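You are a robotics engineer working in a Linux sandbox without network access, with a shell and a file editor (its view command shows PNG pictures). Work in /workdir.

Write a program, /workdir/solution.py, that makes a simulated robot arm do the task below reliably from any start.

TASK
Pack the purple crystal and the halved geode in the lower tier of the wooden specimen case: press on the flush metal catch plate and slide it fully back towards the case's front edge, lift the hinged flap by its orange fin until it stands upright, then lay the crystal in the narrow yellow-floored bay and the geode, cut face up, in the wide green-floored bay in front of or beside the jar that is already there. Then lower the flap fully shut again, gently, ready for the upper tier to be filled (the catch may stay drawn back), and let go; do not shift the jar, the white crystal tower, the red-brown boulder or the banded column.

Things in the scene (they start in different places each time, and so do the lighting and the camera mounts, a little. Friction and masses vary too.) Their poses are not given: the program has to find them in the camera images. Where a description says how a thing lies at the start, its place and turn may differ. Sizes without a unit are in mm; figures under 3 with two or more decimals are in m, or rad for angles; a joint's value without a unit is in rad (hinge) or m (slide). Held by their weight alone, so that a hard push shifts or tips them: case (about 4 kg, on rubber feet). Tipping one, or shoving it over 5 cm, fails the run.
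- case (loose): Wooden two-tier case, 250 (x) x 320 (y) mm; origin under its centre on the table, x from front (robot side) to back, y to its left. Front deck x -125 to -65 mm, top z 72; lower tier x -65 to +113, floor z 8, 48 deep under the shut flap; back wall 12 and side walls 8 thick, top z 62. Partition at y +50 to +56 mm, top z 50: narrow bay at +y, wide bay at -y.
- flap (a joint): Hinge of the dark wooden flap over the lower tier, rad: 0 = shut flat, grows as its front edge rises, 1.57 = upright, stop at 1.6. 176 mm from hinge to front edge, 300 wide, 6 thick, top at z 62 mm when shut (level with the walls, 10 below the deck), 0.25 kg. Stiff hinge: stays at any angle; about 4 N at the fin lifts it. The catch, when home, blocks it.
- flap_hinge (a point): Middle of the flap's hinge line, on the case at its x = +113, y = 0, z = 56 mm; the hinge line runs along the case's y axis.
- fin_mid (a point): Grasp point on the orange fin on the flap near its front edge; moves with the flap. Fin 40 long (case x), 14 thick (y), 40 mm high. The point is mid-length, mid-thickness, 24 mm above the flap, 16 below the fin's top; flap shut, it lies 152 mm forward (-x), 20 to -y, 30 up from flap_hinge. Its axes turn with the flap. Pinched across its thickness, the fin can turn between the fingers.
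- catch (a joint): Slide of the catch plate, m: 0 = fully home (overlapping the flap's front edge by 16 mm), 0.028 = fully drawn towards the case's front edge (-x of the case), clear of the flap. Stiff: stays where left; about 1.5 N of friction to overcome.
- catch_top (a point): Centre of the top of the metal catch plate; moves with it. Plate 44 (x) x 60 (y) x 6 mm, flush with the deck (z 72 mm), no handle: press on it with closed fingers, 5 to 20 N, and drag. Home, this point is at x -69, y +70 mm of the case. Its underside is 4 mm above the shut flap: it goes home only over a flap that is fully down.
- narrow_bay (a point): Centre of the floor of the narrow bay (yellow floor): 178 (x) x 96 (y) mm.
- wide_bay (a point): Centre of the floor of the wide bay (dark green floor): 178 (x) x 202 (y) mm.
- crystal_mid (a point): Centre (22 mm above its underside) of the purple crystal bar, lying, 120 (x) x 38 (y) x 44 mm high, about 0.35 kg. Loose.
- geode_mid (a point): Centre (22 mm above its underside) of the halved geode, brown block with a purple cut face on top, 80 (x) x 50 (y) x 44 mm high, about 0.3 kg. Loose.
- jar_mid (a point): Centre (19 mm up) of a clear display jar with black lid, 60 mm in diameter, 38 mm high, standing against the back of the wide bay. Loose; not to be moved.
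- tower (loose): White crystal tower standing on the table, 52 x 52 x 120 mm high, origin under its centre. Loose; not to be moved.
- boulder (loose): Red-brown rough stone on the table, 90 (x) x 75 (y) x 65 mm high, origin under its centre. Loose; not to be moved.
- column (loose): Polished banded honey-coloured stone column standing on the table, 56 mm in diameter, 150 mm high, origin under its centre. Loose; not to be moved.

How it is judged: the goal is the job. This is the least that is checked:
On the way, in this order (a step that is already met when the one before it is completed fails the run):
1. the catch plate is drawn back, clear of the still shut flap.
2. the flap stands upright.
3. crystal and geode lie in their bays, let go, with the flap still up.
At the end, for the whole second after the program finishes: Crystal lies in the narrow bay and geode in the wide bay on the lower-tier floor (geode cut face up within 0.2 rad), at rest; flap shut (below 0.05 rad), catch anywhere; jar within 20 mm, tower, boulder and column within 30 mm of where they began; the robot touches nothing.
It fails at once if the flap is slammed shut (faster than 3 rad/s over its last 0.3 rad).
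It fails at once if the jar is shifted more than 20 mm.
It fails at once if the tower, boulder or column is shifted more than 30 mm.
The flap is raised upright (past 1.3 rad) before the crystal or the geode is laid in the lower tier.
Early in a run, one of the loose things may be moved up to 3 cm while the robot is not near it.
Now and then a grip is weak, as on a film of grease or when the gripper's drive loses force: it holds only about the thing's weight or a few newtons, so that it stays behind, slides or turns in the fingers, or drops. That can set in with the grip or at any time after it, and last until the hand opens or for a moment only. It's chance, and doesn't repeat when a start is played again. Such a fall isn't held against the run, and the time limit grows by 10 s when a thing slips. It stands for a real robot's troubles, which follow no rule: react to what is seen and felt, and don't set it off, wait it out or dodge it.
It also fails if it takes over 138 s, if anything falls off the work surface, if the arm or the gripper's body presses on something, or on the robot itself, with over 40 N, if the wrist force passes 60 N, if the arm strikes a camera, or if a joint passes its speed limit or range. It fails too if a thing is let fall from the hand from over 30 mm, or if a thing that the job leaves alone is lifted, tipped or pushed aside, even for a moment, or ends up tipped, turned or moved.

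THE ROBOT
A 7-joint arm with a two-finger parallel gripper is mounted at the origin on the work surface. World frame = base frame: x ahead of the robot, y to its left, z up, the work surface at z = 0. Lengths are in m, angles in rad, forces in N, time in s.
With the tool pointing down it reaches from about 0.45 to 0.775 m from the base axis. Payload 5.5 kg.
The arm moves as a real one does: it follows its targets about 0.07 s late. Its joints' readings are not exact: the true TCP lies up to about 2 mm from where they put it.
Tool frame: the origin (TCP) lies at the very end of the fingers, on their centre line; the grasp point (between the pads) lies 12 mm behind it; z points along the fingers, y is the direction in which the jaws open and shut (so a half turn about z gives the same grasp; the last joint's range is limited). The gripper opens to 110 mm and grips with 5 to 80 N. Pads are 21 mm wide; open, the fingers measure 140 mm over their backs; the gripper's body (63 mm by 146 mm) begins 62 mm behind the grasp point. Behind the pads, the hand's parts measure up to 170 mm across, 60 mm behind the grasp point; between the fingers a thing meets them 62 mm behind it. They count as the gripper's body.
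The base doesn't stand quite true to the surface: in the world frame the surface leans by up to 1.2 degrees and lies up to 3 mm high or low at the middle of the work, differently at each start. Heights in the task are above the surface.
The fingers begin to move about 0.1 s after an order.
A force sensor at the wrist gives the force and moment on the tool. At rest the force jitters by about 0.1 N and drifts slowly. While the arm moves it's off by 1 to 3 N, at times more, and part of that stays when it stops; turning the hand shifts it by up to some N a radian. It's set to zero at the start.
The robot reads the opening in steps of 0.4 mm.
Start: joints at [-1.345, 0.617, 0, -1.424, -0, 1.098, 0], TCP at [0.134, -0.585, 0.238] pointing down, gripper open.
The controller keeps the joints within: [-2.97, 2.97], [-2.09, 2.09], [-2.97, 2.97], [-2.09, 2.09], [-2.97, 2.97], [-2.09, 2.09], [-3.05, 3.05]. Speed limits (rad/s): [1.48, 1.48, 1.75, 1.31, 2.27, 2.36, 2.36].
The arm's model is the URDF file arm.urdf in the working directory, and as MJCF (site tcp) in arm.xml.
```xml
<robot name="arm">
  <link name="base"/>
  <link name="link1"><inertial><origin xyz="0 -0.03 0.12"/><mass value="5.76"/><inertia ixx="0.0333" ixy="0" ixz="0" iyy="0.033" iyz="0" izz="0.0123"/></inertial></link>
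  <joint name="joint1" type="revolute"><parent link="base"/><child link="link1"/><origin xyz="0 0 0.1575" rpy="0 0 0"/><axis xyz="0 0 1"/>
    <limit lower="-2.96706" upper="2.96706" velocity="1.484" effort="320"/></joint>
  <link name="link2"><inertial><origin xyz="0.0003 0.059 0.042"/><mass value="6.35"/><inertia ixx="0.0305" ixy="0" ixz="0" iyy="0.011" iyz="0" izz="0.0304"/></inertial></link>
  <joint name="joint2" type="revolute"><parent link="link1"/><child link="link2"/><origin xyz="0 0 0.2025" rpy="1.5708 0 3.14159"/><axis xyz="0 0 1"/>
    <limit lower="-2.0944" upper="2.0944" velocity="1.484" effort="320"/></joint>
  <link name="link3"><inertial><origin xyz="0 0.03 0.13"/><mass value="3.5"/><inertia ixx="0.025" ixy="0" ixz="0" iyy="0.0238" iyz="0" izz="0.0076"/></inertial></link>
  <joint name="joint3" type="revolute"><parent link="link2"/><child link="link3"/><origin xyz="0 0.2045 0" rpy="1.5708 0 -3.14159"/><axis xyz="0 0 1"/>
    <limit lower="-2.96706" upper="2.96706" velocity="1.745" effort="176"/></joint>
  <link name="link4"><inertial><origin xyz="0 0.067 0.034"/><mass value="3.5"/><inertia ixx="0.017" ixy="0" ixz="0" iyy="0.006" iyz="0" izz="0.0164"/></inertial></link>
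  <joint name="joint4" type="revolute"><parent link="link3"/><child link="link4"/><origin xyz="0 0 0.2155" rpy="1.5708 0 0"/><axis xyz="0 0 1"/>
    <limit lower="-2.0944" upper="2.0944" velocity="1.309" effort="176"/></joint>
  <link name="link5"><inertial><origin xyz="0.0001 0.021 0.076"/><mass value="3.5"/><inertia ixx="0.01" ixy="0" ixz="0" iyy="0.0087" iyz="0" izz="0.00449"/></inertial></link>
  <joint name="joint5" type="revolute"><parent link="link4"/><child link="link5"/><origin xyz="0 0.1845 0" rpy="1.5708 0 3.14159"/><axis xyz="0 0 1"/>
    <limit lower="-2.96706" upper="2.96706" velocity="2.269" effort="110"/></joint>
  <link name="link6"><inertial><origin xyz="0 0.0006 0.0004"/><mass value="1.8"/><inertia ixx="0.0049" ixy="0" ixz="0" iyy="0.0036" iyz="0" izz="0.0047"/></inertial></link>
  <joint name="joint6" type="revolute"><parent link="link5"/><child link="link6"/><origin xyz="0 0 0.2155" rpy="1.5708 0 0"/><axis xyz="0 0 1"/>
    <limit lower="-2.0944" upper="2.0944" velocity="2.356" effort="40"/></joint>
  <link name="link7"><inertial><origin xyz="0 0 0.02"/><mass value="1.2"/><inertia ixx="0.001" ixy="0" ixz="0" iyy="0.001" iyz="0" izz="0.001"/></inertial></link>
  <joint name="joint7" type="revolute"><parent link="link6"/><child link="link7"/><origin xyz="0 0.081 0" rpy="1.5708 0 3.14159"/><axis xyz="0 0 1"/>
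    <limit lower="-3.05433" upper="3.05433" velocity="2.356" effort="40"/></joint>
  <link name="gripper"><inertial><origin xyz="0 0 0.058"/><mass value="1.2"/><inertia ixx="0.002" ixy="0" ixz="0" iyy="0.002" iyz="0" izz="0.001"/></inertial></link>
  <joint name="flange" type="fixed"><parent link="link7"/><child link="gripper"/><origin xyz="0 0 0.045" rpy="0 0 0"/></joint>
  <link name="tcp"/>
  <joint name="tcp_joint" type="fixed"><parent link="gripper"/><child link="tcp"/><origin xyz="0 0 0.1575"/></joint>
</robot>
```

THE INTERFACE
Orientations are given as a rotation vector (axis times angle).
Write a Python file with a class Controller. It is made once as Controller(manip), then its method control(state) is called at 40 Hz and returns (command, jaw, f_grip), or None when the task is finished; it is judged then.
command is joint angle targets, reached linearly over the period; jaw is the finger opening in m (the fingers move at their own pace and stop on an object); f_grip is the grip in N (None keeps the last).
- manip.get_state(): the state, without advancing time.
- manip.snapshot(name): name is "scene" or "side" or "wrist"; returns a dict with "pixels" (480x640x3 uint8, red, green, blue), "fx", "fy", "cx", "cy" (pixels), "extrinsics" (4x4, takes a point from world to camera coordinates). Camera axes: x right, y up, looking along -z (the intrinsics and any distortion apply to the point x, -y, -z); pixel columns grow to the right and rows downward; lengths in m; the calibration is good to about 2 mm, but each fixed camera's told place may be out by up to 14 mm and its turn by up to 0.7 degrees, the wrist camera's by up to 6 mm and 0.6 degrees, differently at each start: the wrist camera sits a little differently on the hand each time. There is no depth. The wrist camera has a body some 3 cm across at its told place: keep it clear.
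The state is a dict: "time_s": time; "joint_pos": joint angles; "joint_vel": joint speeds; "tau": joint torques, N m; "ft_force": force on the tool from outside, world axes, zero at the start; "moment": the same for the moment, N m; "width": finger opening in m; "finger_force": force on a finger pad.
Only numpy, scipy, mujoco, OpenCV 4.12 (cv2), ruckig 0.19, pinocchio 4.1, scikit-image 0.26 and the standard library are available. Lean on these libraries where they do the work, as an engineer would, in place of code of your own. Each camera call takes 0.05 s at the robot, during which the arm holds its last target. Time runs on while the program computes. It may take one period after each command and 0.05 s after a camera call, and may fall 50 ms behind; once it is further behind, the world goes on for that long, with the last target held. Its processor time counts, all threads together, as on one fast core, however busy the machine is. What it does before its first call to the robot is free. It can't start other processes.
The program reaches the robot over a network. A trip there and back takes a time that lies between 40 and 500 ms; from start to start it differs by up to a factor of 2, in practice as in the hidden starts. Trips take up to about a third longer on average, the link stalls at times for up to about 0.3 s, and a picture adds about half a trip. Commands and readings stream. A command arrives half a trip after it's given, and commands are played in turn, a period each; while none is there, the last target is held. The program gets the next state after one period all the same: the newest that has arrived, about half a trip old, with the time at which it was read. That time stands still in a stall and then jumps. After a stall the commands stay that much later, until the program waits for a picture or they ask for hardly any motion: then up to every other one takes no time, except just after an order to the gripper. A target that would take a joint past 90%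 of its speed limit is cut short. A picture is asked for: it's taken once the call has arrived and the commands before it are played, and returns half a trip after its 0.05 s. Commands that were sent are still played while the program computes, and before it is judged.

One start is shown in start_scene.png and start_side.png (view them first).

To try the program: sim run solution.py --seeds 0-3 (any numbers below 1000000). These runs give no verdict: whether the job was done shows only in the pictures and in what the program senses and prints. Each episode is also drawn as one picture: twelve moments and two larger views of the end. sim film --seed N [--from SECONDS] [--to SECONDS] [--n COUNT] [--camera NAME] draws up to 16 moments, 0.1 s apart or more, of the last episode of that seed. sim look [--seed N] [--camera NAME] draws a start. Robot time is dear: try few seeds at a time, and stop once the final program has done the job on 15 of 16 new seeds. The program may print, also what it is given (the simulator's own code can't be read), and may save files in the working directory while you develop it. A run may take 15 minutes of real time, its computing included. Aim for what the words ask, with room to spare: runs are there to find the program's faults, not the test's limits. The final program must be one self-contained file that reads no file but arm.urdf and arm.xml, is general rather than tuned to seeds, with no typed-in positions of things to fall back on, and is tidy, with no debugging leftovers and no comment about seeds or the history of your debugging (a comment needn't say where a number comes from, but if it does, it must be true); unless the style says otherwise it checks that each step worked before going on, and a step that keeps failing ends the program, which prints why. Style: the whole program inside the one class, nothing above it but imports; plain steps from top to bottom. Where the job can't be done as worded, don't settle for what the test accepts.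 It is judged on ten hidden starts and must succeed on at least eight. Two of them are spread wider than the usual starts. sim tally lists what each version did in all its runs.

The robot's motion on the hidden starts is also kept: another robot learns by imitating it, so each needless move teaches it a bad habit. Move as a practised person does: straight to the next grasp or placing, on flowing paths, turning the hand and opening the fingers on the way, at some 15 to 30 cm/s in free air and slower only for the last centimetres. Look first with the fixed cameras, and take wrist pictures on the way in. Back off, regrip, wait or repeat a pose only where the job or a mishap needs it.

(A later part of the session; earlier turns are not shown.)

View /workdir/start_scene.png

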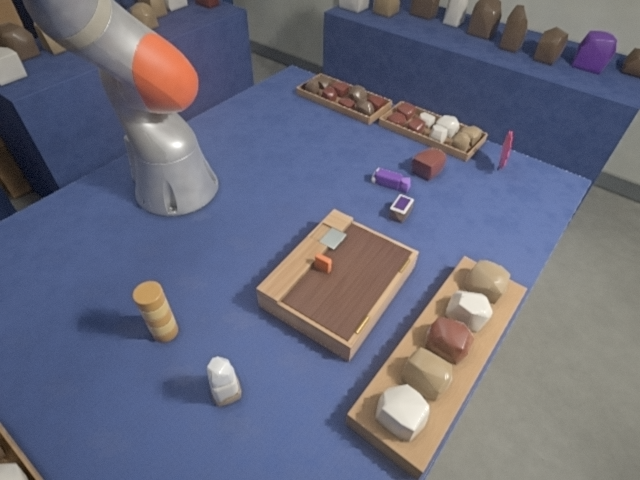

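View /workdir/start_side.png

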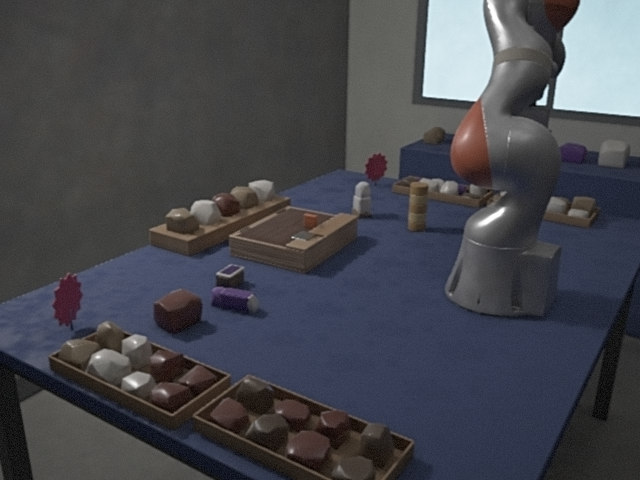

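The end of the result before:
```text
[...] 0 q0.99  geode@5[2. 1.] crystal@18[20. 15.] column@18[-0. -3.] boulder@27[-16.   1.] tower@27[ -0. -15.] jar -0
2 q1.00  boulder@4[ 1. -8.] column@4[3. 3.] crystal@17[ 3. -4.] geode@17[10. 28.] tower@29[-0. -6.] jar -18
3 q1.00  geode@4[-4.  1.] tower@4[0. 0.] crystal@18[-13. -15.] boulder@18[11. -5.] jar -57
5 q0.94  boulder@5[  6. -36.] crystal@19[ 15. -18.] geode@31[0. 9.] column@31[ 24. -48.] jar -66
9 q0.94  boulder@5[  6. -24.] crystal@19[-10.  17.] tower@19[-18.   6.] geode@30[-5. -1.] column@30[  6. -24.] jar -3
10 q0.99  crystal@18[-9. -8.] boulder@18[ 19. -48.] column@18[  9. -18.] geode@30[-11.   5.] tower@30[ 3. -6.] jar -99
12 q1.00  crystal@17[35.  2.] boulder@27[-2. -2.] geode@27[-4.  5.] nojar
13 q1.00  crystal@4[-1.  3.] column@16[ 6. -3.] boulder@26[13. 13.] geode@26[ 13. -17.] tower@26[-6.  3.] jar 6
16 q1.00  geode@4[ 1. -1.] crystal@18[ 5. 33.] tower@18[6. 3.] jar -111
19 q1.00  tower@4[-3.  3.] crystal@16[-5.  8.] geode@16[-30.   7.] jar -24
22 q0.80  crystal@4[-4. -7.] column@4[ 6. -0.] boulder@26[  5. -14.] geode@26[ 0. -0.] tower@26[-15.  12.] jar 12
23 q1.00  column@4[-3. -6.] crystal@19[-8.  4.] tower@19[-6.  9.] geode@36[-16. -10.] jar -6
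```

```bash
cd /workdir; sed -n 1,420p solution.py
```

```bash
cd /workdir; sed -n '420,$p' solution.py; awk 'length>140' solution.py | wc -l
```

```text
import itertools
from types import SimpleNamespace

import cv2
import mujoco
import numpy as np
from scipy.ndimage import convolve1d
from scipy.optimize import least_squares, minimize
from scipy.spatial.transform import Rotation


class Controller:
    """Packs the crystal and the geode into the specimen case.

    The steps are generators that yield one command a period. Poses are 4x4 matrices in the world
    frame, a thing's origin is under its centre, and a "part" is the list of corners of a convex solid.
    """

    PERIOD = 0.025
    FAST, SLOW = 0.27, 0.09
    TRIES = 4
    SEEN, SURE = 0.36, 0.55  # scores of a search: enough where the thing was expected, and enough anywhere
    STIFFNESS = 25000  # of the arm against something hard, N/m
    WRIST_BACK = 0.2835  # from the TCP to the wrist centre
    DOWN = np.diag([-1.0, 1, -1])  # tool pointing down, its camera on the +x side
    AHEAD, EXTENT = 0.48, (0.29, 0.6)  # middle and half size of the stretch of table that is searched
    UPRIGHT, DRAWN, FLOOR = 1.57, 0.028, 0.008

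    SIZES = {"case": (0.250, 0.320, 0.067), "crystal": (0.120, 0.038, 0.044), "column": (0.056, 0.056, 0.150),
             "tower": (0.052, 0.052, 0.120), "boulder": (0.090, 0.075, 0.065), "geode": (0.080, 0.050, 0.044),
             "jar": (0.060, 0.060, 0.038)}
    OUTSIDE = ("crystal", "column", "tower", "boulder", "geode")  # in the order in which they are looked for
    BAYS = {"crystal": (0.056, 0.152), "geode": (-0.152, 0.050)}  # span along the case's y

    # Colours: least hue, greatest hue (degrees), least chroma, greatest chroma.
    COLOURS = {"purple": (35, 85, 0.08, 9), "red": (-30, 15, 0.12, 9), "honey": (-110, -32, 0.11, 9),
               "wood": (-110, 20, 0, 9), "grey": (-180, 180, 0, 0.11)}
    # What a thing looks like: the colours expected at fractions of its height.
    LAYERS = {"case": [("wood grey", 0.1), ("wood grey", 0.95)],
              "crystal": [("purple", 0.3), ("purple", 0.55), ("purple", 0.8)],
              "column": [("honey", 0.05), ("honey", 0.5), ("honey", 0.98)],
              "tower": [("grey", 0.15), ("grey", 0.5), ("grey", 0.85)],
              "boulder": [("red", 0.2), ("red", 0.5), ("red", 0.8)],
              "geode": [("purple", 1.0), ("purple", 1.0), ("purple grey", 1.0), ("purple grey wood", 0.3)],
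              "jar": [("grey", 1.0)]}

    def __init__(self, manip):
        cv2.setNumThreads(1)
        self.manip = manip
        self.model = mujoco.MjModel.from_xml_path("arm.xml")
        self.data = mujoco.MjData(self.model)
        self.state = self.joints = self.pose = None  # the last reading; the last command, as joints and as a pose
        self.jaw, self.grip = 0.11, 10.0
        self.mounts = dict.fromkeys(("scene", "side", "wrist"), np.eye(4))  # corrections to the cameras' told places
        self.case, self.flap, self.things = None, 0.0, {}
        self.seen_close = set()  # the things that the wrist camera has measured
        self.unsure = set()  # the stones that no picture has yet shown plainly
        self.held = None  # name of the thing in the hand, and its pose in the tool frame
        self.last_held = None  # the hand's pose at the last reading that showed the grip intact
        self.steps = self.job()

    def control(self, state):
        self.state = state
        try:
            return next(self.steps, None)
        except RuntimeError as reason:
            print(f"Stopped: {reason}")
            return None

    # ------------------------------------------------------------------ the job

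    def job(self):
        self.joints = np.array(self.state["joint_pos"], float)
        self.pose = self.tool_at(self.joints)
        scene = self.look("scene")
        self.spot_case(scene)
        self.calibrate_wrist_camera()
        close_up = yield from self.approach_case()
        self.spot_things(scene)
        self.update_things(close_up)
        yield from self.draw_catch()
        yield from self.swing_flap(self.UPRIGHT)
        yield from self.pack("crystal")
        yield from self.pack("geode")
        yield from self.swing_flap(0.0)
        yield from self.move((self.raised(self.pose, 0.07), self.FAST))
        print("Done: crystal and geode packed, flap shut.")

    def spot_case(self, scene):
        self.case, score = self.search(scene, "case", self.frame((self.AHEAD, 0, 0)), self.EXTENT, 0.01, np.linspace(-0.6, 0.6, 21))
        if score < 0.6:
            raise RuntimeError("the case is not to be seen")

    def spot_things(self, scene):
        """Line the scene camera up on the measured case, then find the other things in its picture."""
        self.mounts["scene"], _ = self.fit_camera(scene, self.warmth(scene), self.placed(self.case, self.case_shell()), 0.008)
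        scene.from_world = self.mounts["scene"] @ scene.from_world
        self.hide(scene, self.placed(self.case, self.case_shell()))
        for name in self.OUTSIDE:
            self.things[name], score = self.search_table(scene, name)
            if score < self.SURE and name not in self.BAYS:
                self.unsure.add(name)
            self.hide(scene, self.placed(self.things[name], self.thing_parts(name)))

    def calibrate_wrist_camera(self):
        """Work out how the camera sits on the hand from where it sees the open fingers."""
        view = self.make_view(self.manip.snapshot("wrist"))
        fingers = self.placed(self.pose, self.finger_parts(self.state["width"]))
        self.mounts["wrist"], fit = self.fit_camera(view, view.pixels, fingers, 0.003)
        if fit < 0.6:
            raise RuntimeError("the wrist camera does not show the fingers where they should be")

    def approach_case(self):
        """Come in over the case, fingers closing, and measure its pose."""
        self.jaw = 0.0
        for _ in range(self.TRIES):
            yield from self.travel(self.over_case((0.01, 0, 0.27)))
            view = self.look("wrist")
            rough, _ = self.search(view, "case", self.case, (0.07, 0.07), 0.005, np.linspace(-0.2, 0.2, 11))
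            self.case, fit = self.fit_case(view, rough, (0.02, 0.02, 0.006, 0.01, 0.01, 0.05))
            if fit > 0.75:
                return view
        raise RuntimeError("the case's outline cannot be made out")

    def draw_catch(self):
        """Press on the catch plate with closed fingers and drag it to its front stop."""
        slide = 0.0
        for _ in range(self.TRIES):
            rest = self.force()
            lean = self.lean_to_reach((-0.1, 0.07, 0.072))
            tip_edge = 0.0105 * abs(np.sin(lean))
            self.jaw = 0.0
            yield from self.travel(self.hand(self.case, (-0.067 - slide, 0.07, 0.073 + tip_edge), lean=lean), settle=True)
            if (yield from self.touch(rest, force=2.5, lead=0.0006, depth=0.005)):
                drag = -(self.DRAWN - slide + 0.002) * self.case[:3, 0]
                yield from self.move((self.frame(drag) @ self.pose, 0.05))
            yield from self.move((self.raised(self.pose, 0.03), self.FAST),
                                 (self.over_case((-0.075, 0.025, 0.15)), self.FAST), jaw=0.05)
            view = self.look("wrist")
            self.track_case(view)
            slide = self.measure_catch(view)
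            if slide > self.DRAWN - 0.003:
                return
        raise RuntimeError("the catch does not slide back")

    def swing_flap(self, goal):
        """Pinch the fin and lead it round the hinge; the fin turns between the fingers."""
        for _ in range(self.TRIES):
            rest = self.force()
            yield from self.travel(self.at_fin(self.flap), jaw=0.05, settle=True)
            swung = yield from self.close_on(0.014, grip=13)
            if swung:
                beyond = goal + (goal - self.flap) * (0.035 if goal else 0.018)  # the fin creeps as it turns in the pinch
                arc = [(self.at_fin(angle), 0.16) for angle in np.linspace(self.flap, beyond, 17)[1:]]
                swung = yield from self.move(*arc, holding=0.014)
            if swung and goal == 0:
                yield from self.touch(rest, force=6, lead=0.0009, depth=0.014)
            yield from self.open_to(0.05)
            if not (swung and self.measure_flap(self.look("wrist"), goal - 0.3, goal + 0.3)):
                yield from self.move((self.raised(self.pose, max(0.26 - self.pose[2, 3], 0.03)), self.FAST),
                                     (self.over_case((0.04, -0.02, 0.28)), self.FAST))
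                if not self.measure_flap(self.look("wrist"), 0, 1.6):
                    raise RuntimeError("the fin is not to be seen")
            if abs(self.flap - goal) < (0.09 if goal else 0.04):
                return
        raise RuntimeError(f"the flap stays at {self.flap:.2f} rad instead of going to {goal:.2f}")

    def pack(self, name):
        """Fetch a thing from wherever it lies and lay it in its bay."""
        for _ in range(self.TRIES):
            yield from self.find(name)
            if self.in_bay(name):
                return
            if (yield from self.pick(name)) and (yield from self.lay(name)):
                return
        raise RuntimeError(f"the {name} could not be laid in its bay")

    def find(self, name):
        """Come in over a thing, hand turned for the grasp, and measure it and its neighbours."""
        for camera in ("scene", "side", None):
            grasp = self.plan_grasp(name)
            yield from self.travel(self.raised(grasp.pose, 0.21), jaw=grasp.opening)
            if name in self.update_things(self.look("wrist"), wanted=name):
                return
            if camera:
                view = self.look(camera)
                for other in self.OUTSIDE:
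                    if other != name:
                        self.hide(view, self.placed(self.things[other], self.thing_parts(other)))
                pose, score = self.search_table(view, name)
                if score > self.SEEN:
                    self.things[name] = pose
        raise RuntimeError(f"the {name} is not to be seen lying the right way up")

    def pick(self, name):
        grasp = self.plan_grasp(name)
        if self.gaps(self.within_reach(grasp.pose)[None], self.hand_parts(grasp.opening), self.obstacles(but=name, doubt=0)).min() < 0:
            raise RuntimeError(f"there is no room for the hand around the {name}")
        yield from self.travel(grasp.pose, jaw=grasp.opening, settle=True)
        if not (yield from self.close_on(grasp.width, grip=18)):
            yield from self.open_to(grasp.opening)
            return False
        self.held = name, np.linalg.inv(grasp.pose) @ self.things.pop(name)
        return True

    def lay(self, name):
        """Carry the thing to its bay, set it down and let go; False if it does not then lie there."""
        width = self.state["width"]
        carried = yield from self.carry_to_bay(name, width)
        self.things[name] = self.set_down(name, self.last_held @ self.held[1])
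        self.held = None
        if not carried:
            print(f"The {name} slipped from the fingers.")
            return False
        yield from self.open_to(width + 0.012)
        view = self.look("wrist")
        purple = self.apply(self.things[name], self.purple_part(name))
        return self.average(view, self.evidence(view, "purple", 0), purple) > 0.5 and self.in_bay(name)

    def carry_to_bay(self, name, width):
        """Stop once above the bay to check the hold, the case and the jar; False if the thing is lost."""
        if not (yield from self.travel(self.raised(self.plan_placing(), 0.1), holding=width)):
            return False
        view = self.look("wrist")
        slid = self.check_hold(view)
        if self.track_case(view) > 0.004:  # the case has moved: draw back until its front edge shows too
            back = self.frame(-0.06 * self.case[:3, 0]) @ self.raised(self.pose, 0.05)
            if not (yield from self.travel(back, holding=width)):
                return False
            self.track_case(self.look("wrist"))
        elif name == "geode":
            self.locate_jar(view)
        rest = self.force()
        self.grip = 11  # a lighter grip gives way if the floor comes early
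        if not (yield from self.travel(self.raised(self.plan_placing(), 0.0015), holding=width, settle=True)):
            return False
        yield from self.touch(rest, force=2.5, lead=0.001, depth=0.008 + slid)
        return True

    def in_bay(self, name):
        corners = self.apply(np.linalg.inv(self.case) @ self.things[name], self.block(name))
        low, high = self.BAYS[name]
        return bool(np.all(corners.min(0)[:2] > (-0.069, low - 0.004)) and np.all(corners.max(0) < (0.117, high + 0.004, 0.056)))

    # ------------------------------------------------------------------ choosing hand poses

    def hand(self, base, point, yaw=0.0, lean=0.0):
        """Tool pointing down at a point of `base`; `lean` swings the fingers towards the camera's side."""
        return base @ self.frame(point, (0, 0, yaw)) @ self.frame(turn=(0, np.pi - lean, 0))

    def lean_to_reach(self, point):
        radius = np.hypot(*self.apply(self.case, point)[:2])
        return np.arcsin((radius - np.clip(radius, 0.43, 0.74)) / self.WRIST_BACK)

    def over_case(self, point):
        return self.hand(self.case, point, lean=self.lean_to_reach(point))

    def at_fin(self, angle):
        return self.over_case(self.apply(self.flap_frame(angle), (-0.152, -0.02, 0.03))) @ self.frame((0, 0, 0.012))

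    def raised(self, pose, height):
        return self.frame(height * self.case[:3, 2]) @ pose

    def within_reach(self, pose):
        """The pose, tipped about the TCP if the wrist would otherwise be too near the base or too far from it."""
        wrist = pose[:2, 3] - self.WRIST_BACK * pose[:2, 2]
        radius = np.hypot(*wrist)
        tilt = (radius - np.clip(radius, 0.423, 0.77)) / self.WRIST_BACK
        tipped = self.frame(turn=np.array([wrist[1], -wrist[0], 0]) / radius * tilt) @ pose
        tipped[:3, 3] = pose[:3, 3]
        return tipped

    def plan_grasp(self, name):
        """The grasp from above that leaves the most room for the least turning of the hand."""
        obstacles = self.obstacles(but=name)
        length, breadth, _ = self.SIZES[name]
        now, options = self.to_polar(self.pose)[3], []
        for quarter, spare in itertools.product((0, 2) if length > 0.1 else range(4), (0.026, 0.014)):
            width = length if quarter % 2 else breadth
            shifts = (0, -0.008, 0.008) if quarter % 2 else (0, -0.008, 0.008, -0.016, -0.024)
            choices = list(itertools.product(shifts, (0.012, 0.022)))
            base = self.things[name] @ self.frame(turn=(0, 0, quarter * np.pi / 2))
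            poses = [self.hand(base, (shift, 0, height)) for shift, height in choices]
            tipped, parts = np.array([self.within_reach(pose) for pose in poses]), self.hand_parts(width + spare)
            gaps = np.min([self.gaps(self.raised(tipped, up), parts, obstacles).min((1, 2)) for up in (0, 0.06)], 0)
            yaw = self.to_polar(poses[0])[3]
            for (shift, height), pose, gap in zip(choices, poses, gaps):
                cost = 5 * max(0.014 - gap, 0) + 0.003 * (abs(yaw - now) + abs(yaw)) + (abs(yaw) > 2.9)
                cost += 0.8 * abs(shift) + height - 0.8 * spare + 0.3 * width
                options.append(SimpleNamespace(pose=pose, width=width, opening=width + spare, cost=cost))
        return min(options, key=lambda option: option.cost)

    def plan_placing(self):
        """The hand pose that puts the held thing on its bay's floor with the most room all round."""
        name, in_hand = self.held
        low, high = self.BAYS[name]
        thing_axis = (self.DOWN @ in_hand[:3, :3])[:, 0]
        yaw = np.round(np.arctan2(thing_axis[1], thing_axis[0]) / (np.pi / 2)) * np.pi / 2
        spots = list(itertools.product(np.arange(-0.012, 0.025, 0.002), (0, -0.03, 0.03) if name == "geode" else (0,)))
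        poses = np.array([self.case @ self.frame((x, (low + high) / 2 + y, self.FLOOR), (0, 0, yaw)) for x, y in spots]) @ np.linalg.inv(in_hand)
        gaps = self.gaps(poses, self.moving_parts(self.state["width"] + 0.012), self.obstacles()).min(2)
        costs = np.maximum(0.022 - gaps, 0) ** 2
        return poses[np.argmin(costs.sum(1) + 0.0005 * np.abs(spots).sum(1))]

    # ------------------------------------------------------------------ moving

    def travel(self, goal, jaw=None, holding=None, settle=False):
        """Go to `goal` by the shortest route that keeps clear; with `settle`, end on a slow straight descent."""
        start, obstacles = self.pose, self.obstacles()
        before, after = self.moving_parts(holding or self.jaw), self.moving_parts(holding or jaw or self.jaw)
        ends = [(pose, self.gaps(pose[None], parts, obstacles)) for pose, parts in ((start, before), (self.within_reach(goal), after))]
        last = [(self.raised(goal, 0.025), self.FAST), (goal, self.SLOW)] if settle else [(goal, self.FAST)]
        entry = last[0][0]
        middle = self.from_polar(np.array([self.to_polar(start) + self.to_polar(entry)]) / 2)[0]
        beside = np.copysign(0.22, self.apply(np.linalg.inv(self.case), middle[:3, 3])[1])
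        routes = []
        blind = self.unsure and np.linalg.norm(goal[:2, 3] - start[:2, 3]) > 0.12
        for level in (0.195, 0.23, 0.265, 0.29) if blind else (0.07, 0.1, 0.125, 0.15, 0.17, 0.195, 0.23, 0.265, 0.29):
            out, back = (self.raised(pose, max(level - pose[2, 3], 0)) for pose in (start, entry))
            round_flap = middle.copy()
            round_flap[:3, 3] = self.apply(self.case, (-0.03, beside, (out[2, 3] + back[2, 3]) / 2))
            routes += [[out, back], [out, round_flap, back]]
        routes.sort(key=lambda route: np.linalg.norm(np.diff([pose[:3, 3] for pose in (start, *route, entry)], axis=0), axis=1).sum())
        best, most = None, -np.inf
        for route in routes:
            legs = [(pose, self.FAST) for pose in route] + last
            track = self.path(legs)[::3]
            poses, free = self.from_polar(track), self.jaws_free_from(track)
            gaps = np.vstack([self.gaps(poses[:free], before, obstacles), self.gaps(poses[free:], after, obstacles)])
            needed = 0.025
            for end, gap in ends:  # close to either end there is no more room than at that end
                away = np.linalg.norm(poses[:, :2, 3] - end[:2, 3], axis=1)[:, None, None]
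                needed = np.minimum(needed, gap - 0.2 * np.abs(gap) - 0.0015 + 0.5 * away)
            room = (gaps - needed).min()
            if room > most:
                best, most = legs, room
            if room >= 0:
                break
        if most < -0.02:
            raise RuntimeError("there is no clear way for the hand")
        return (yield from self.move(*best, jaw=jaw, holding=holding))

    def move(self, *legs, jaw=None, holding=None):
        """Flow through (pose, speed) legs. If the width `holding` is lost, ease to a stop and return False."""
        track = self.path(legs)
        free = self.jaws_free_from(track)
        for index, pose in enumerate(self.from_polar(track)):
            if jaw is not None and index == free:
                self.jaw = jaw
            yield self.command(pose)
            if holding and self.state["width"] < holding - 0.006:
                easing = index + np.cumsum(np.linspace(1, 0, 11)[1:])
                for pose in self.from_polar(self.resample(track, np.arange(len(track)), easing)):
                    yield self.command(pose)
                return False
            if holding:
                self.last_held = self.tool_at(self.state["joint_pos"])
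        return True

    @staticmethod
    def jaws_free_from(track):
        """The row at which the fingers change their opening: once they have risen clear, or halfway."""
        return min([*np.flatnonzero(track[:, 2] > track[0, 2] + 0.065), len(track) // 2])

    def path(self, legs):
        """One row of polar coordinates a period: the legs at their speeds, with corners and ends rounded off."""
        nodes, speeds = [self.to_polar(self.pose)], []
        for pose, speed in legs:
            nodes += list(np.linspace(nodes[-1], self.to_polar(self.within_reach(pose)), 9)[1:])
            speeds += [speed] * 8
        nodes = np.array(nodes)
        poses = self.from_polar(nodes)
        spans = np.max([np.linalg.norm(np.diff(poses[:, :3, 3], axis=0), axis=1) / speeds,
                        np.abs(np.diff(nodes[:, 3:], axis=0)).max(1) / 1.6,
                        np.abs(np.diff(self.elbow(poses))) / 0.9], axis=0)
        times = np.r_[0, np.cumsum(spans)] / self.PERIOD
        window = np.hanning(19)
        track = self.resample(nodes, times, np.arange(-7, times[-1] + 9))
        return convolve1d(track, window / window.sum(), axis=0, mode="nearest")

    def touch(self, rest, force, lead, depth):
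        """Sink until `force` is felt. The arm is stiff and its readings come late, so the command never
        runs more than `lead` ahead of the last reading; that bounds the press."""
        start, up, sunk = self.pose, self.case[:3, 2], 0.0
        for _ in range(round(15 / self.PERIOD)):
            reached = (start[:3, 3] - self.tool_at(self.state["joint_pos"])[:3, 3]) @ up
            felt = (self.state["ft_force"] - rest) @ up
            if reached > -0.002 and felt > force:
                if felt > 18:  # it came early: ease off
                    yield from self.move((self.raised(self.pose, (felt - 10) / self.STIFFNESS), self.SLOW))
                return True
            if reached > depth:
                break
            sunk = max(sunk, reached + lead)
            yield self.command(self.raised(start, -sunk))
        return False

    def close_on(self, width, grip):
        """Close gently; True if the fingers stop on something of about this width."""
        self.grip = grip
        for self.jaw in np.linspace(self.jaw, width - 0.004, 8):
            yield self.command(self.pose)
        self.jaw = 0.0
        for _ in range(round(1.5 / self.PERIOD)):
            yield self.command(self.pose)
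            if self.state["width"] < width - 0.008:
                return False
            if self.state["width"] < width + 0.004 and self.state["finger_force"] > 0.7 * grip:
                return True
        return self.state["width"] < width + 0.008

    def open_to(self, width):
        self.jaw = width
        for _ in range(9):
            yield self.command(self.pose)

    def force(self):
        return np.array(self.manip.get_state()["ft_force"])

    # ------------------------------------------------------------------ kinematics
```

```text
    # ------------------------------------------------------------------ kinematics

    def command(self, pose):
        """Joint targets for a pose near the last one; joint 3 stays put, which keeps the elbow up."""
        jacobian, free = np.zeros((6, 7)), [0, 1, 3, 4, 5, 6]
        for _ in range(3):
            now = self.tool_at(self.joints)
            error = np.r_[pose[:3, 3] - now[:3, 3], np.cross(now[:3, :3].T, pose[:3, :3].T).sum(0) / 2]
            mujoco.mj_comPos(self.model, self.data)
            mujoco.mj_jacSite(self.model, self.data, jacobian[:3], jacobian[3:], 0)
            self.joints[free] += np.linalg.solve(jacobian[:, free], error)
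        self.pose = pose
        return self.joints.copy(), self.jaw, self.grip

    def tool_at(self, joints):
        self.data.qpos[:] = joints
        mujoco.mj_kinematics(self.model, self.data)
        pose = np.eye(4)
        pose[:3, :3], pose[:3, 3] = self.data.site_xmat[0].reshape(3, 3), self.data.site_xpos[0]
        return pose

    def elbow(self, poses):
        """Bend of the elbow, from the triangle of upper arm (0.42) and forearm (0.4) on the shoulder (0.36 up)."""
        wrist = poses[:, :3, 3] - self.WRIST_BACK * poses[:, :3, 2] - (0, 0, 0.36)
        return np.arccos(np.clip((np.sum(wrist ** 2, 1) - 0.42 ** 2 - 0.4 ** 2) / (2 * 0.42 * 0.4), -1, 1))

    def to_polar(self, pose):
        """Radius, bearing and height about the base, then the hand's yaw from that bearing, its pitch and roll."""
        x, y, z = pose[:3, 3]
        bearing = np.arctan2(y, x)
        turn = self.frame(turn=(0, 0, -bearing))[:3, :3] @ pose[:3, :3] @ self.DOWN
        return np.r_[np.hypot(x, y), bearing, z, Rotation.from_matrix(turn).as_euler("ZYX")]

    def from_polar(self, track):
        radius, bearing, z, yaw, pitch, roll = track.T
        poses = np.tile(np.eye(4), (len(track), 1, 1))
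        poses[:, :3, :3] = Rotation.from_euler("ZYX", np.c_[yaw + bearing, pitch, roll]).as_matrix() @ self.DOWN
        poses[:, :3, 3] = np.c_[radius * np.cos(bearing), radius * np.sin(bearing), z]
        return poses

    # ------------------------------------------------------------------ shapes and clearances

    def finger_parts(self, width):
        """What the wrist camera sees of the hand: the palm, the pads and the fingers behind them."""
        parts = [self.box((-0.0217, 0.0217), (-0.073, 0.073), (-0.10, -0.074))]
        for side in (-1, 1):
            parts.append(self.box((-0.0105, 0.0105), side * (width / 2 + np.array([0, 0.003])), (-0.0265, 0)))
            parts.append(self.box((-0.0105, 0.0105), side * (width / 2 + np.array([0.003, 0.0145])), (-0.074, 0)))
        return parts

    def hand_parts(self, width):
        """What must keep clear: the fingers, the gripper's body, the camera and the wrist."""
        body = max(0.073, width / 2 + 0.03)
        return [*(self.box((-0.0105, 0.0105), side * (width / 2 + np.array([0, 0.015])), (-0.072, 0)) for side in (-1, 1)),
                self.box((-0.0315, 0.0315), (-body, body), (-0.16, -0.072)),
                self.box((-0.086, -0.05), (-0.042, -0.005), (-0.16, -0.118)),
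                self.box((-0.06, 0.06), (-0.06, 0.06), (-0.3, -0.16))]

    def moving_parts(self, width):
        return self.hand_parts(width) + ([self.apply(self.held[1], self.block(self.held[0]))] if self.held else [])

    def case_shell(self):
        return [self.box((-0.125, -0.065), (-0.16, 0.16), (0.002, 0.072)), self.box((-0.065, 0.125), (-0.16, 0.16), (0.002, 0.062))]

    def case_walls(self):
        return [self.case_shell()[0], self.box((0.113, 0.125), (-0.16, 0.16), (0, 0.062)),
                self.box((-0.065, 0.113), (0.152, 0.16), (0, 0.062)), self.box((-0.065, 0.113), (-0.16, -0.152), (0, 0.062)),
                self.box((-0.065, 0.113), (0.05, 0.056), (0, 0.05))]

    def flap_frame(self, angle):
        return self.frame((0.113, 0, 0.056), (0, angle, 0))

    def flap_part(self, angle):
        return self.apply(self.flap_frame(angle), self.box((-0.176, 0), (-0.15, 0.15), (0, 0.006)))

    def fin_part(self, angle):
        return self.apply(self.flap_frame(angle), self.box((-0.171, -0.133), (-0.0265, -0.0135), (0.006, 0.045)))

    def catch_part(self, slide):
        return self.box((-0.091 - slide, -0.047 - slide), (0.04, 0.1), (0.0719, 0.072))

    def block(self, name, margin=0.0):
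        x, y = np.array(self.SIZES[name][:2]) / 2 + margin
        return self.box((-x, x), (-y, y), (0, self.SIZES[name][2]))

    def thing_parts(self, name, margin=0.0):
        """A box, or for the things whose turn is not measured three boxes that make a hexagon round them."""
        radius = {"column": 0.028, "tower": 0.032, "jar": 0.03}.get(name)
        if radius is None:
            return [self.block(name, margin)]
        radius += margin
        bar = self.box((-radius, radius), (-0.58 * radius, 0.58 * radius), (0, self.SIZES[name][2]))
        return [self.apply(self.frame(turn=(0, 0, turn * np.pi / 3)), bar) for turn in range(3)]

    def gem_part(self, name):
        """The purple and white portion: the geode's cut face with its rim, or the whole bevelled crystal."""
        if name == "geode":
            return self.box((-0.035, 0.035), (-0.021, 0.021), (0.0439, 0.044))
        return np.vstack([self.box((-0.06, 0.06), (-0.011, 0.011), (0.012, 0.032)), self.box((-0.05, 0.05), (-0.019, 0.019), (0.006, 0.038)),
                          self.box((-0.05, 0.05), (-0.013, 0.013), (0, 0.044))])

    def purple_part(self, name):
        """The same without the geode's white rim or the crystal's white foot, which is at its -x end."""
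        if name == "geode":
            return self.box((-0.0285, 0.0285), (-0.016, 0.016), (0.0439, 0.044))
        return np.vstack([self.box((-0.044, 0.057), (-0.011, 0.011), (0.012, 0.032)), self.box((-0.044, 0.045), (-0.017, 0.017), (0.006, 0.038)),
                          self.box((-0.044, 0.045), (-0.012, 0.012), (0, 0.044))])

    def obstacles(self, but=None, doubt=0.015):
        """Everything as boxes; things not yet measured from close by are taken `doubt` wider all round."""
        parts = self.placed(self.case, self.case_walls() + [self.flap_part(self.flap), self.fin_part(self.flap)])
        if "jar" not in self.things:  # it could be anywhere along the back of the wide bay
            parts.append(self.apply(self.case, self.box((0.045, 0.113), (-0.152, 0.05), (0, 0.046))))
        for name, pose in self.things.items():
            if name != but:
                parts += self.placed(pose, self.thing_parts(name, 0 if name in self.seen_close else doubt))
        return parts

    @staticmethod
    def gaps(poses, parts, obstacles):
        """Gap between boxes along their best separating face normal, indexed [pose, part, obstacle]."""
        def centres_and_edges(corners):
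            corners = np.array(corners)
            return corners.mean(1), (corners[:, [4, 2, 1]] - corners[:, :1]) / 2
        centres, edges = centres_and_edges(parts)
        centres = centres @ poses[:, :3, :3].transpose(0, 2, 1) + poses[:, None, :3, 3]
        edges = (edges @ poses[:, None, :3, :3].transpose(0, 1, 3, 2))[:, :, None]
        other_centres, other_edges = centres_and_edges(obstacles)
        apart = (centres[:, :, None] - other_centres)[..., None]
        overlap = np.abs(edges @ other_edges.transpose(0, 2, 1))
        gaps = []
        for own, reach in ((edges, overlap.sum(-1)), (other_edges, overlap.sum(-2))):
            size = np.linalg.norm(own, axis=-1)
            gaps.append(((np.abs(own @ apart)[..., 0] - reach) / size - size).max(-1))
        return np.maximum(*gaps)

    def set_down(self, name, pose):
        """The pose laid level at the mean height of what is under its two halves: table, floor, deck or wall."""
        local = np.linalg.inv(self.case) @ pose
        level = self.frame((*local[:2, 3], 0), (0, 0, np.arctan2(local[1, 0], local[0, 0])))
        halves = [np.clip(self.block(name), (low, -1, 0), (high, 1, 1)) for low, high in ((-1, 0), (0, 1))]
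        walls = self.case_walls()
        tops = np.array([wall[:, 2].max() for wall in walls])
        ground = self.FLOOR if abs(local[0, 3]) < 0.125 and abs(local[1, 3]) < 0.16 else 0
        level[2, 3] = np.where(self.gaps(level[None], halves, walls)[0] < -0.006, tops, ground).max(1).mean()
        return self.case @ level

    # ------------------------------------------------------------------ measuring

    def search_table(self, view, name):
        """Look for a thing all over the table in front of the robot."""
        x, y, _ = self.apply(np.linalg.inv(self.case), (self.AHEAD, 0, 0))
        middle = self.case @ self.frame((x, y, 0), (0, 0, -np.arctan2(self.case[1, 0], self.case[0, 0])))
        return self.search(view, name, middle, self.EXTENT, 0.006, self.turns(name, 10))

    def turns(self, name, count):
        length, breadth, _ = self.SIZES[name]
        return [0.0] if length == breadth else np.arange(count) * np.pi / count

    def update_things(self, view, wanted=None):
        """Look for each thing near where it was last known to be; returns the names of those seen."""
        seen = set()
        for name in self.OUTSIDE:
            pose = self.locate_gem(view, name, wanted) if name in self.BAYS else self.locate_stone(view, name)
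            if pose is not None:
                self.things[name] = pose
                seen.add(name)
            self.hide(view, self.placed(self.things[name], self.thing_parts(name)))
        self.seen_close |= seen
        self.unsure -= seen
        return seen

    def locate_stone(self, view, name):
        view = self.without_case(view)
        guess, score = self.search_table(view, name) if name in self.unsure else (None, 0)
        pose, score = self.search_near(view, name, guess if score > self.SURE else self.things[name], 0.07)
        return pose if score > self.SEEN else None

    def search_near(self, view, name, pose, within):
        return self.search(view, name, pose, (within, within), 0.003, self.turns(name, 16))

    def locate_gem(self, view, name, wanted):
        """Place and turn of the crystal or the geode, fitted to its silhouette, and the right way round."""
        def moved(steps):
            return pose @ self.frame((*0.004 * steps[:2], 0), (0, 0, 0.08 * steps[2]))
        if name != wanted and self.in_bay(name):
            return None
        pose, score = self.search_near(view, name, self.things[name], 0.09)
        if score < self.SEEN:
            return None
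        evidence, part = self.evidence(view, "purple grey", 1), self.gem_part(name)
        options = {"initial_simplex": np.vstack([np.zeros(3), np.eye(3)]), "xatol": 0.04, "fatol": np.inf}
        for _ in range(2):
            pose = self.set_down(name, pose)
            pose = moved(minimize(lambda steps: -self.cover(view, evidence, self.apply(moved(steps), part)),
                                  np.zeros(3), method="Nelder-Mead", options=options).x)
        purple, pose = self.evidence(view, "purple", 1), self.set_down(name, pose)
        return max(pose, pose @ self.frame(turn=(0, 0, np.pi)),
                   key=lambda way_round: self.cover(view, purple, self.apply(way_round, self.purple_part(name))))

    def without_case(self, view):
        clear = SimpleNamespace(**vars(view))
        self.hide(clear, self.placed(self.case, self.case_shell() + [self.flap_part(self.flap)]))
        return clear

    def fit_camera(self, view, image, parts, spread):
        """The correction to a camera's place that lays the outline of known parts on the edges in its picture."""
        own = SimpleNamespace(**{**vars(view), "from_world": np.eye(4)})
        parts = self.placed(view.from_world, parts)
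        start = self.scan_outline(own, image, parts, 2.5 * spread)
        return self.fit_outline(own, image, parts, start, [spread] * 3 + [0.005] * 3, (3, 3, 2))

    def fit_case(self, view, start, spread):
        warmth = self.warmth(view)
        near_table = cv2.dilate(np.uint8(warmth < -12), np.ones((27, 27), np.uint8))
        view = SimpleNamespace(**{**vars(view), "open": view.open * near_table})
        return self.fit_outline(view, warmth, self.case_shell(), start, spread, (12, 5, 2), bloom=0.4)

    def track_case(self, view):
        """Follow the case if it has moved on the table, and return by how much."""
        if self.held:
            self.hide(view, self.placed(self.pose @ self.held[1], self.thing_parts(self.held[0])))
        if self.flap > 0.1:
            self.hide(view, self.placed(self.case, [np.vstack([self.flap_part(self.flap + more) for more in (-0.1, 0.1)])]))
        best, most = self.case, 0.7
        for shift in sorted(itertools.product(np.linspace(-0.03, 0.03, 7), repeat=2), key=np.linalg.norm):
            pose, fit = self.fit_case(view, self.case @ self.frame((*shift, 0)), (0.005, 0.005, 1e-4, 1e-4, 1e-4, 0.01))
            if fit > most + 0.05:
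                best, most = pose, fit
            if most > 0.8:
                break
        moved, self.case = np.linalg.norm(best[:3, 3] - self.case[:3, 3]), best
        return moved

    def measure_catch(self, view):
        """How far the grey plate has slid."""
        return self.best_match(view, self.evidence(view, "grey", 1), self.catch_part, np.arange(0, 0.0315, 0.001))[0]

    def measure_flap(self, view, least, most):
        """Update the flap's angle from the fin, which is redder than all around it; False if it is not in sight."""
        redness = view.pixels[..., 0] - view.pixels[..., 1]
        evidence = np.clip(redness - cv2.blur(redness, (151, 151)) - 10, -15, 15) * view.open
        angle, match = self.best_match(view, evidence, self.fin_part, np.arange(max(least, 0), min(most, 1.6) + 0.005, 0.01))
        if match > 2:
            self.flap = angle
        return match > 2

    def locate_jar(self, view):
        """Find where along the back of the wide bay the jar's lid is."""
        back = self.case @ self.frame((0.075, -0.051, self.FLOOR))
        pose, score = self.search(view, "jar", back, (0, 0.072), 0.003, [0.0])
        if score > 0.1:
            self.things["jar"] = pose
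            self.seen_close.add("jar")

    def check_hold(self, view):
        """Allow for it if the held thing has slid down the fingers, and return by how much."""
        name, in_hand = self.held
        evidence, purple = self.evidence(view, "purple", 1), self.apply(self.pose @ in_hand, self.purple_part(name))
        slides = np.arange(0, 0.025, 0.002)
        covers = np.array([self.cover(view, evidence, purple + slide * self.pose[:3, 2]) for slide in slides])
        if covers.max() - covers[0] < 0.08 * self.cover(view, view.open, purple):
            return 0.0
        self.held = name, self.frame((0, 0, slides[covers.argmax()])) @ in_hand
        return slides[covers.argmax()]

    # ------------------------------------------------------------------ pictures

    def look(self, camera):
        view = self.make_view(self.manip.snapshot(camera))
        view.from_world = self.mounts[camera] @ view.from_world
        if camera == "wrist":
            self.hide(view, self.placed(self.pose, self.finger_parts(max(self.jaw, self.manip.get_state()["width"]))))
        return view

    @staticmethod
    def make_view(shot):
        """Hue and chroma come from the log ratios of red and blue to green, which shade does not change.
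        `open` is 0 where something already accounted for blocks the view."""
        pixels = shot["pixels"].astype(np.float32)
        red, green, blue = cv2.split(cv2.log(cv2.GaussianBlur(pixels, (3, 3), 0.6) + 8))
        chroma, hue = cv2.cartToPolar(green - red, green - blue, angleInDegrees=True)
        return SimpleNamespace(pixels=pixels, chroma=chroma, hue=hue - 180, open=np.ones(hue.shape, np.float32),
                               lens=np.array([[shot["fx"], 0, shot["cx"]], [0, shot["fy"], shot["cy"]], [0, 0, 1]]),
                               from_world=np.diag([1.0, -1, -1, 1]) @ shot["extrinsics"])

    @staticmethod
    def warmth(view):
        return view.pixels[..., 0] - view.pixels[..., 2]

    def project(self, view, points):
        rays = self.apply(view.from_world, points) @ view.lens.T
        return rays[..., :2] / np.maximum(rays[..., 2:], 0.01)

    def silhouette(self, view, parts):
        mask = np.zeros(view.hue.shape, np.uint8)
        for part in parts:
            cv2.fillConvexPoly(mask, cv2.convexHull((self.project(view, part) * 16).astype(np.int32)), 1, shift=4)
        return mask

    def hide(self, view, parts):
        view.open = view.open * (1 - cv2.dilate(self.silhouette(view, parts), np.ones((5, 5), np.uint8)))

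    def evidence(self, view, colours, against):
        """1 where a pixel has one of the colours, -`against` where it has another, 0 where it is hidden."""
        found = False
        for low, high, least, most in map(self.COLOURS.get, colours.split()):
            found = found | (view.hue >= low) & (view.hue <= high) & (view.chroma >= least) & (view.chroma < most)
        return np.where(found, view.open, -against * view.open)

    def cover(self, view, evidence, part):
        """Sum of the evidence over a part's silhouette."""
        mask = self.silhouette(view, [part])
        return cv2.mean(evidence, mask)[0] * cv2.countNonZero(mask)

    def average(self, view, evidence, part):
        """Mean of the evidence over a part's visible pixels; small if hardly any are visible."""
        return self.cover(view, evidence, part) / max(self.cover(view, view.open, part), 600)

    def best_match(self, view, evidence, part_at, values):
        """The value of one of the case's joints that best explains the picture, and how well it does."""
        best = max(values, key=lambda value: self.cover(view, evidence, self.apply(self.case, part_at(value))))
        return best, self.average(view, evidence, self.apply(self.case, part_at(best)))

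    def search(self, view, name, base, extent, cell, yaws):
        """Warp the picture into plans of the table at a thing's heights and match its footprint in them."""
        length, breadth, height = self.SIZES[name]
        rim, reach = int(0.7 * max(length, breadth) / cell), (np.array(extent) / cell).astype(int)
        left, bottom = -(reach + rim) * cell
        plans = []
        for colours, level in self.LAYERS[name]:
            plane = np.array([[cell, 0, left], [0, cell, bottom], [0, 0, level * height], [0, 0, 1]])
            plans.append(cv2.warpPerspective(self.evidence(view, colours, 0.4), view.lens @ view.from_world[:3] @ base @ plane,
                                             2 * (reach + rim) + 1, flags=cv2.INTER_LINEAR | cv2.WARP_INVERSE_MAP))
        plan = np.mean(plans, 0)
        y, x = np.mgrid[-rim:rim + 1, -rim:rim + 1] * cell
        inset = 0 if name == "case" else 0.005
        best, most = base, -1
        for yaw in yaws:
            along, across = x * np.cos(yaw) + y * np.sin(yaw), y * np.cos(yaw) - x * np.sin(yaw)
            stamp = np.clip((np.minimum(length / 2 - abs(along), breadth / 2 - abs(across)) - inset) / cell + 0.5, 0, 1)
            _, score, _, at = cv2.minMaxLoc(cv2.matchTemplate(plan, (stamp / stamp.sum()).astype(np.float32), cv2.TM_CCORR))
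            if score > most:
                best, most = base @ self.frame([*(at - reach) * cell, 0], (0, 0, yaw)), score
        return best, most

    def outline(self, view, parts):
        """Points along the visible outline of the parts, with their outward normals in the picture."""
        points, normals = [], []
        for part in parts:
            flat = self.project(view, part)
            hull = cv2.convexHull(flat.astype(np.float32), returnPoints=False)[:, 0]
            for i, j in zip(hull, np.roll(hull, -1)):
                run = flat[j] - flat[i]
                count = min(int(np.hypot(*run) / 4), 60)
                points.append(np.linspace(part[i], part[j], count + 2)[1:-1])
                normals.append(np.tile([run[1], -run[0]], (count, 1)) / np.hypot(*run))
        points, normals = np.vstack(points), np.vstack(normals)
        free = cv2.erode(view.open, np.ones((7, 7))) * (1 - self.silhouette(view, parts))
        keep = self.sample(free, self.project(view, points)[:, None] + normals[:, None] * [[2.5], [6]]).min(1) > 0.99
        return points[keep], normals[keep]

    def scan_outline(self, view, image, parts, within):
        """The shift of the parts that puts their outline on the strongest edges."""
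        slope = np.atleast_3d(np.hypot(cv2.Sobel(image, -1, 1, 0), cv2.Sobel(image, -1, 0, 1))).sum(2)
        slope = cv2.GaussianBlur(np.sqrt(slope), (0, 0), 1.2)
        shifts = np.array(list(itertools.product(np.linspace(-within, within, 17), repeat=3)))
        trials = self.project(view, self.outline(view, parts)[0][::2] + shifts[:, None])
        return self.frame(shifts[self.sample(slope, trials).sum(1).argmax()])

    def fit_outline(self, view, image, parts, start, spread, reaches, bloom=0.0):
        """Pull the parts' outline onto the edges within each reach (pixels) in turn; `spread` is how far the pose
        is expected to be out, `bloom` by how many pixels the parts look too large. Returns the pose and the share
        of the outline that lies on an edge."""
        def moved(amounts):
            return start @ self.frame(*np.split(amounts * spread, 2))
        def offsets(amounts):
            return np.sum((self.project(view, self.apply(moved(amounts), points)) - origins) * normals, 1) - found
        def misfit(amounts):
            return np.r_[0.4 * np.arcsinh(2 * offsets(amounts)[sharp]), amounts]
        amounts = np.zeros(6)
        for reach in reaches:
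            points, normals = self.outline(view, self.placed(moved(amounts), parts))
            if len(points) < 10:
                return start, 0.0
            origins, points = self.project(view, points), self.apply(np.linalg.inv(moved(amounts)), points)
            steps = np.arange(-reach - 1, reach + 1.1, 0.5)
            profiles = np.atleast_3d(self.sample(image, origins[:, None] + normals[:, None] * steps[:, None]))
            contrast = np.linalg.norm(profiles[:, 4:] - profiles[:, :-4], axis=2).astype(float)
            weights = contrast ** 6 + 1e-9
            found, sharp = weights @ steps[2:-2] / weights.sum(1) - bloom, contrast.max(1) > 15
            amounts = least_squares(misfit, amounts, method="lm", xtol=1e-3, ftol=1e-3).x
        return moved(amounts), np.mean(sharp & (np.abs(offsets(amounts)) < 1.5))

    # ------------------------------------------------------------------ small helpers

    @staticmethod
    def frame(xyz=(0, 0, 0), turn=(0, 0, 0)):
        pose = np.eye(4)
        pose[:3, :3], pose[:3, 3] = cv2.Rodrigues(np.array(turn, float))[0], xyz
        return pose

    @staticmethod
    def apply(pose, points):
        return np.asarray(points) @ pose[:3, :3].T + pose[:3, 3]

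    def placed(self, pose, parts):
        return [self.apply(pose, part) for part in parts]

    @staticmethod
    def box(x, y, z):
        return np.array(list(itertools.product(x, y, z)), float)

    @staticmethod
    def sample(image, at):
        return cv2.remap(image, at.astype(np.float32), None, cv2.INTER_LINEAR)

    @staticmethod
    def resample(rows, times, at):
        return np.column_stack([np.interp(at, times, column) for column in rows.T])
3
```

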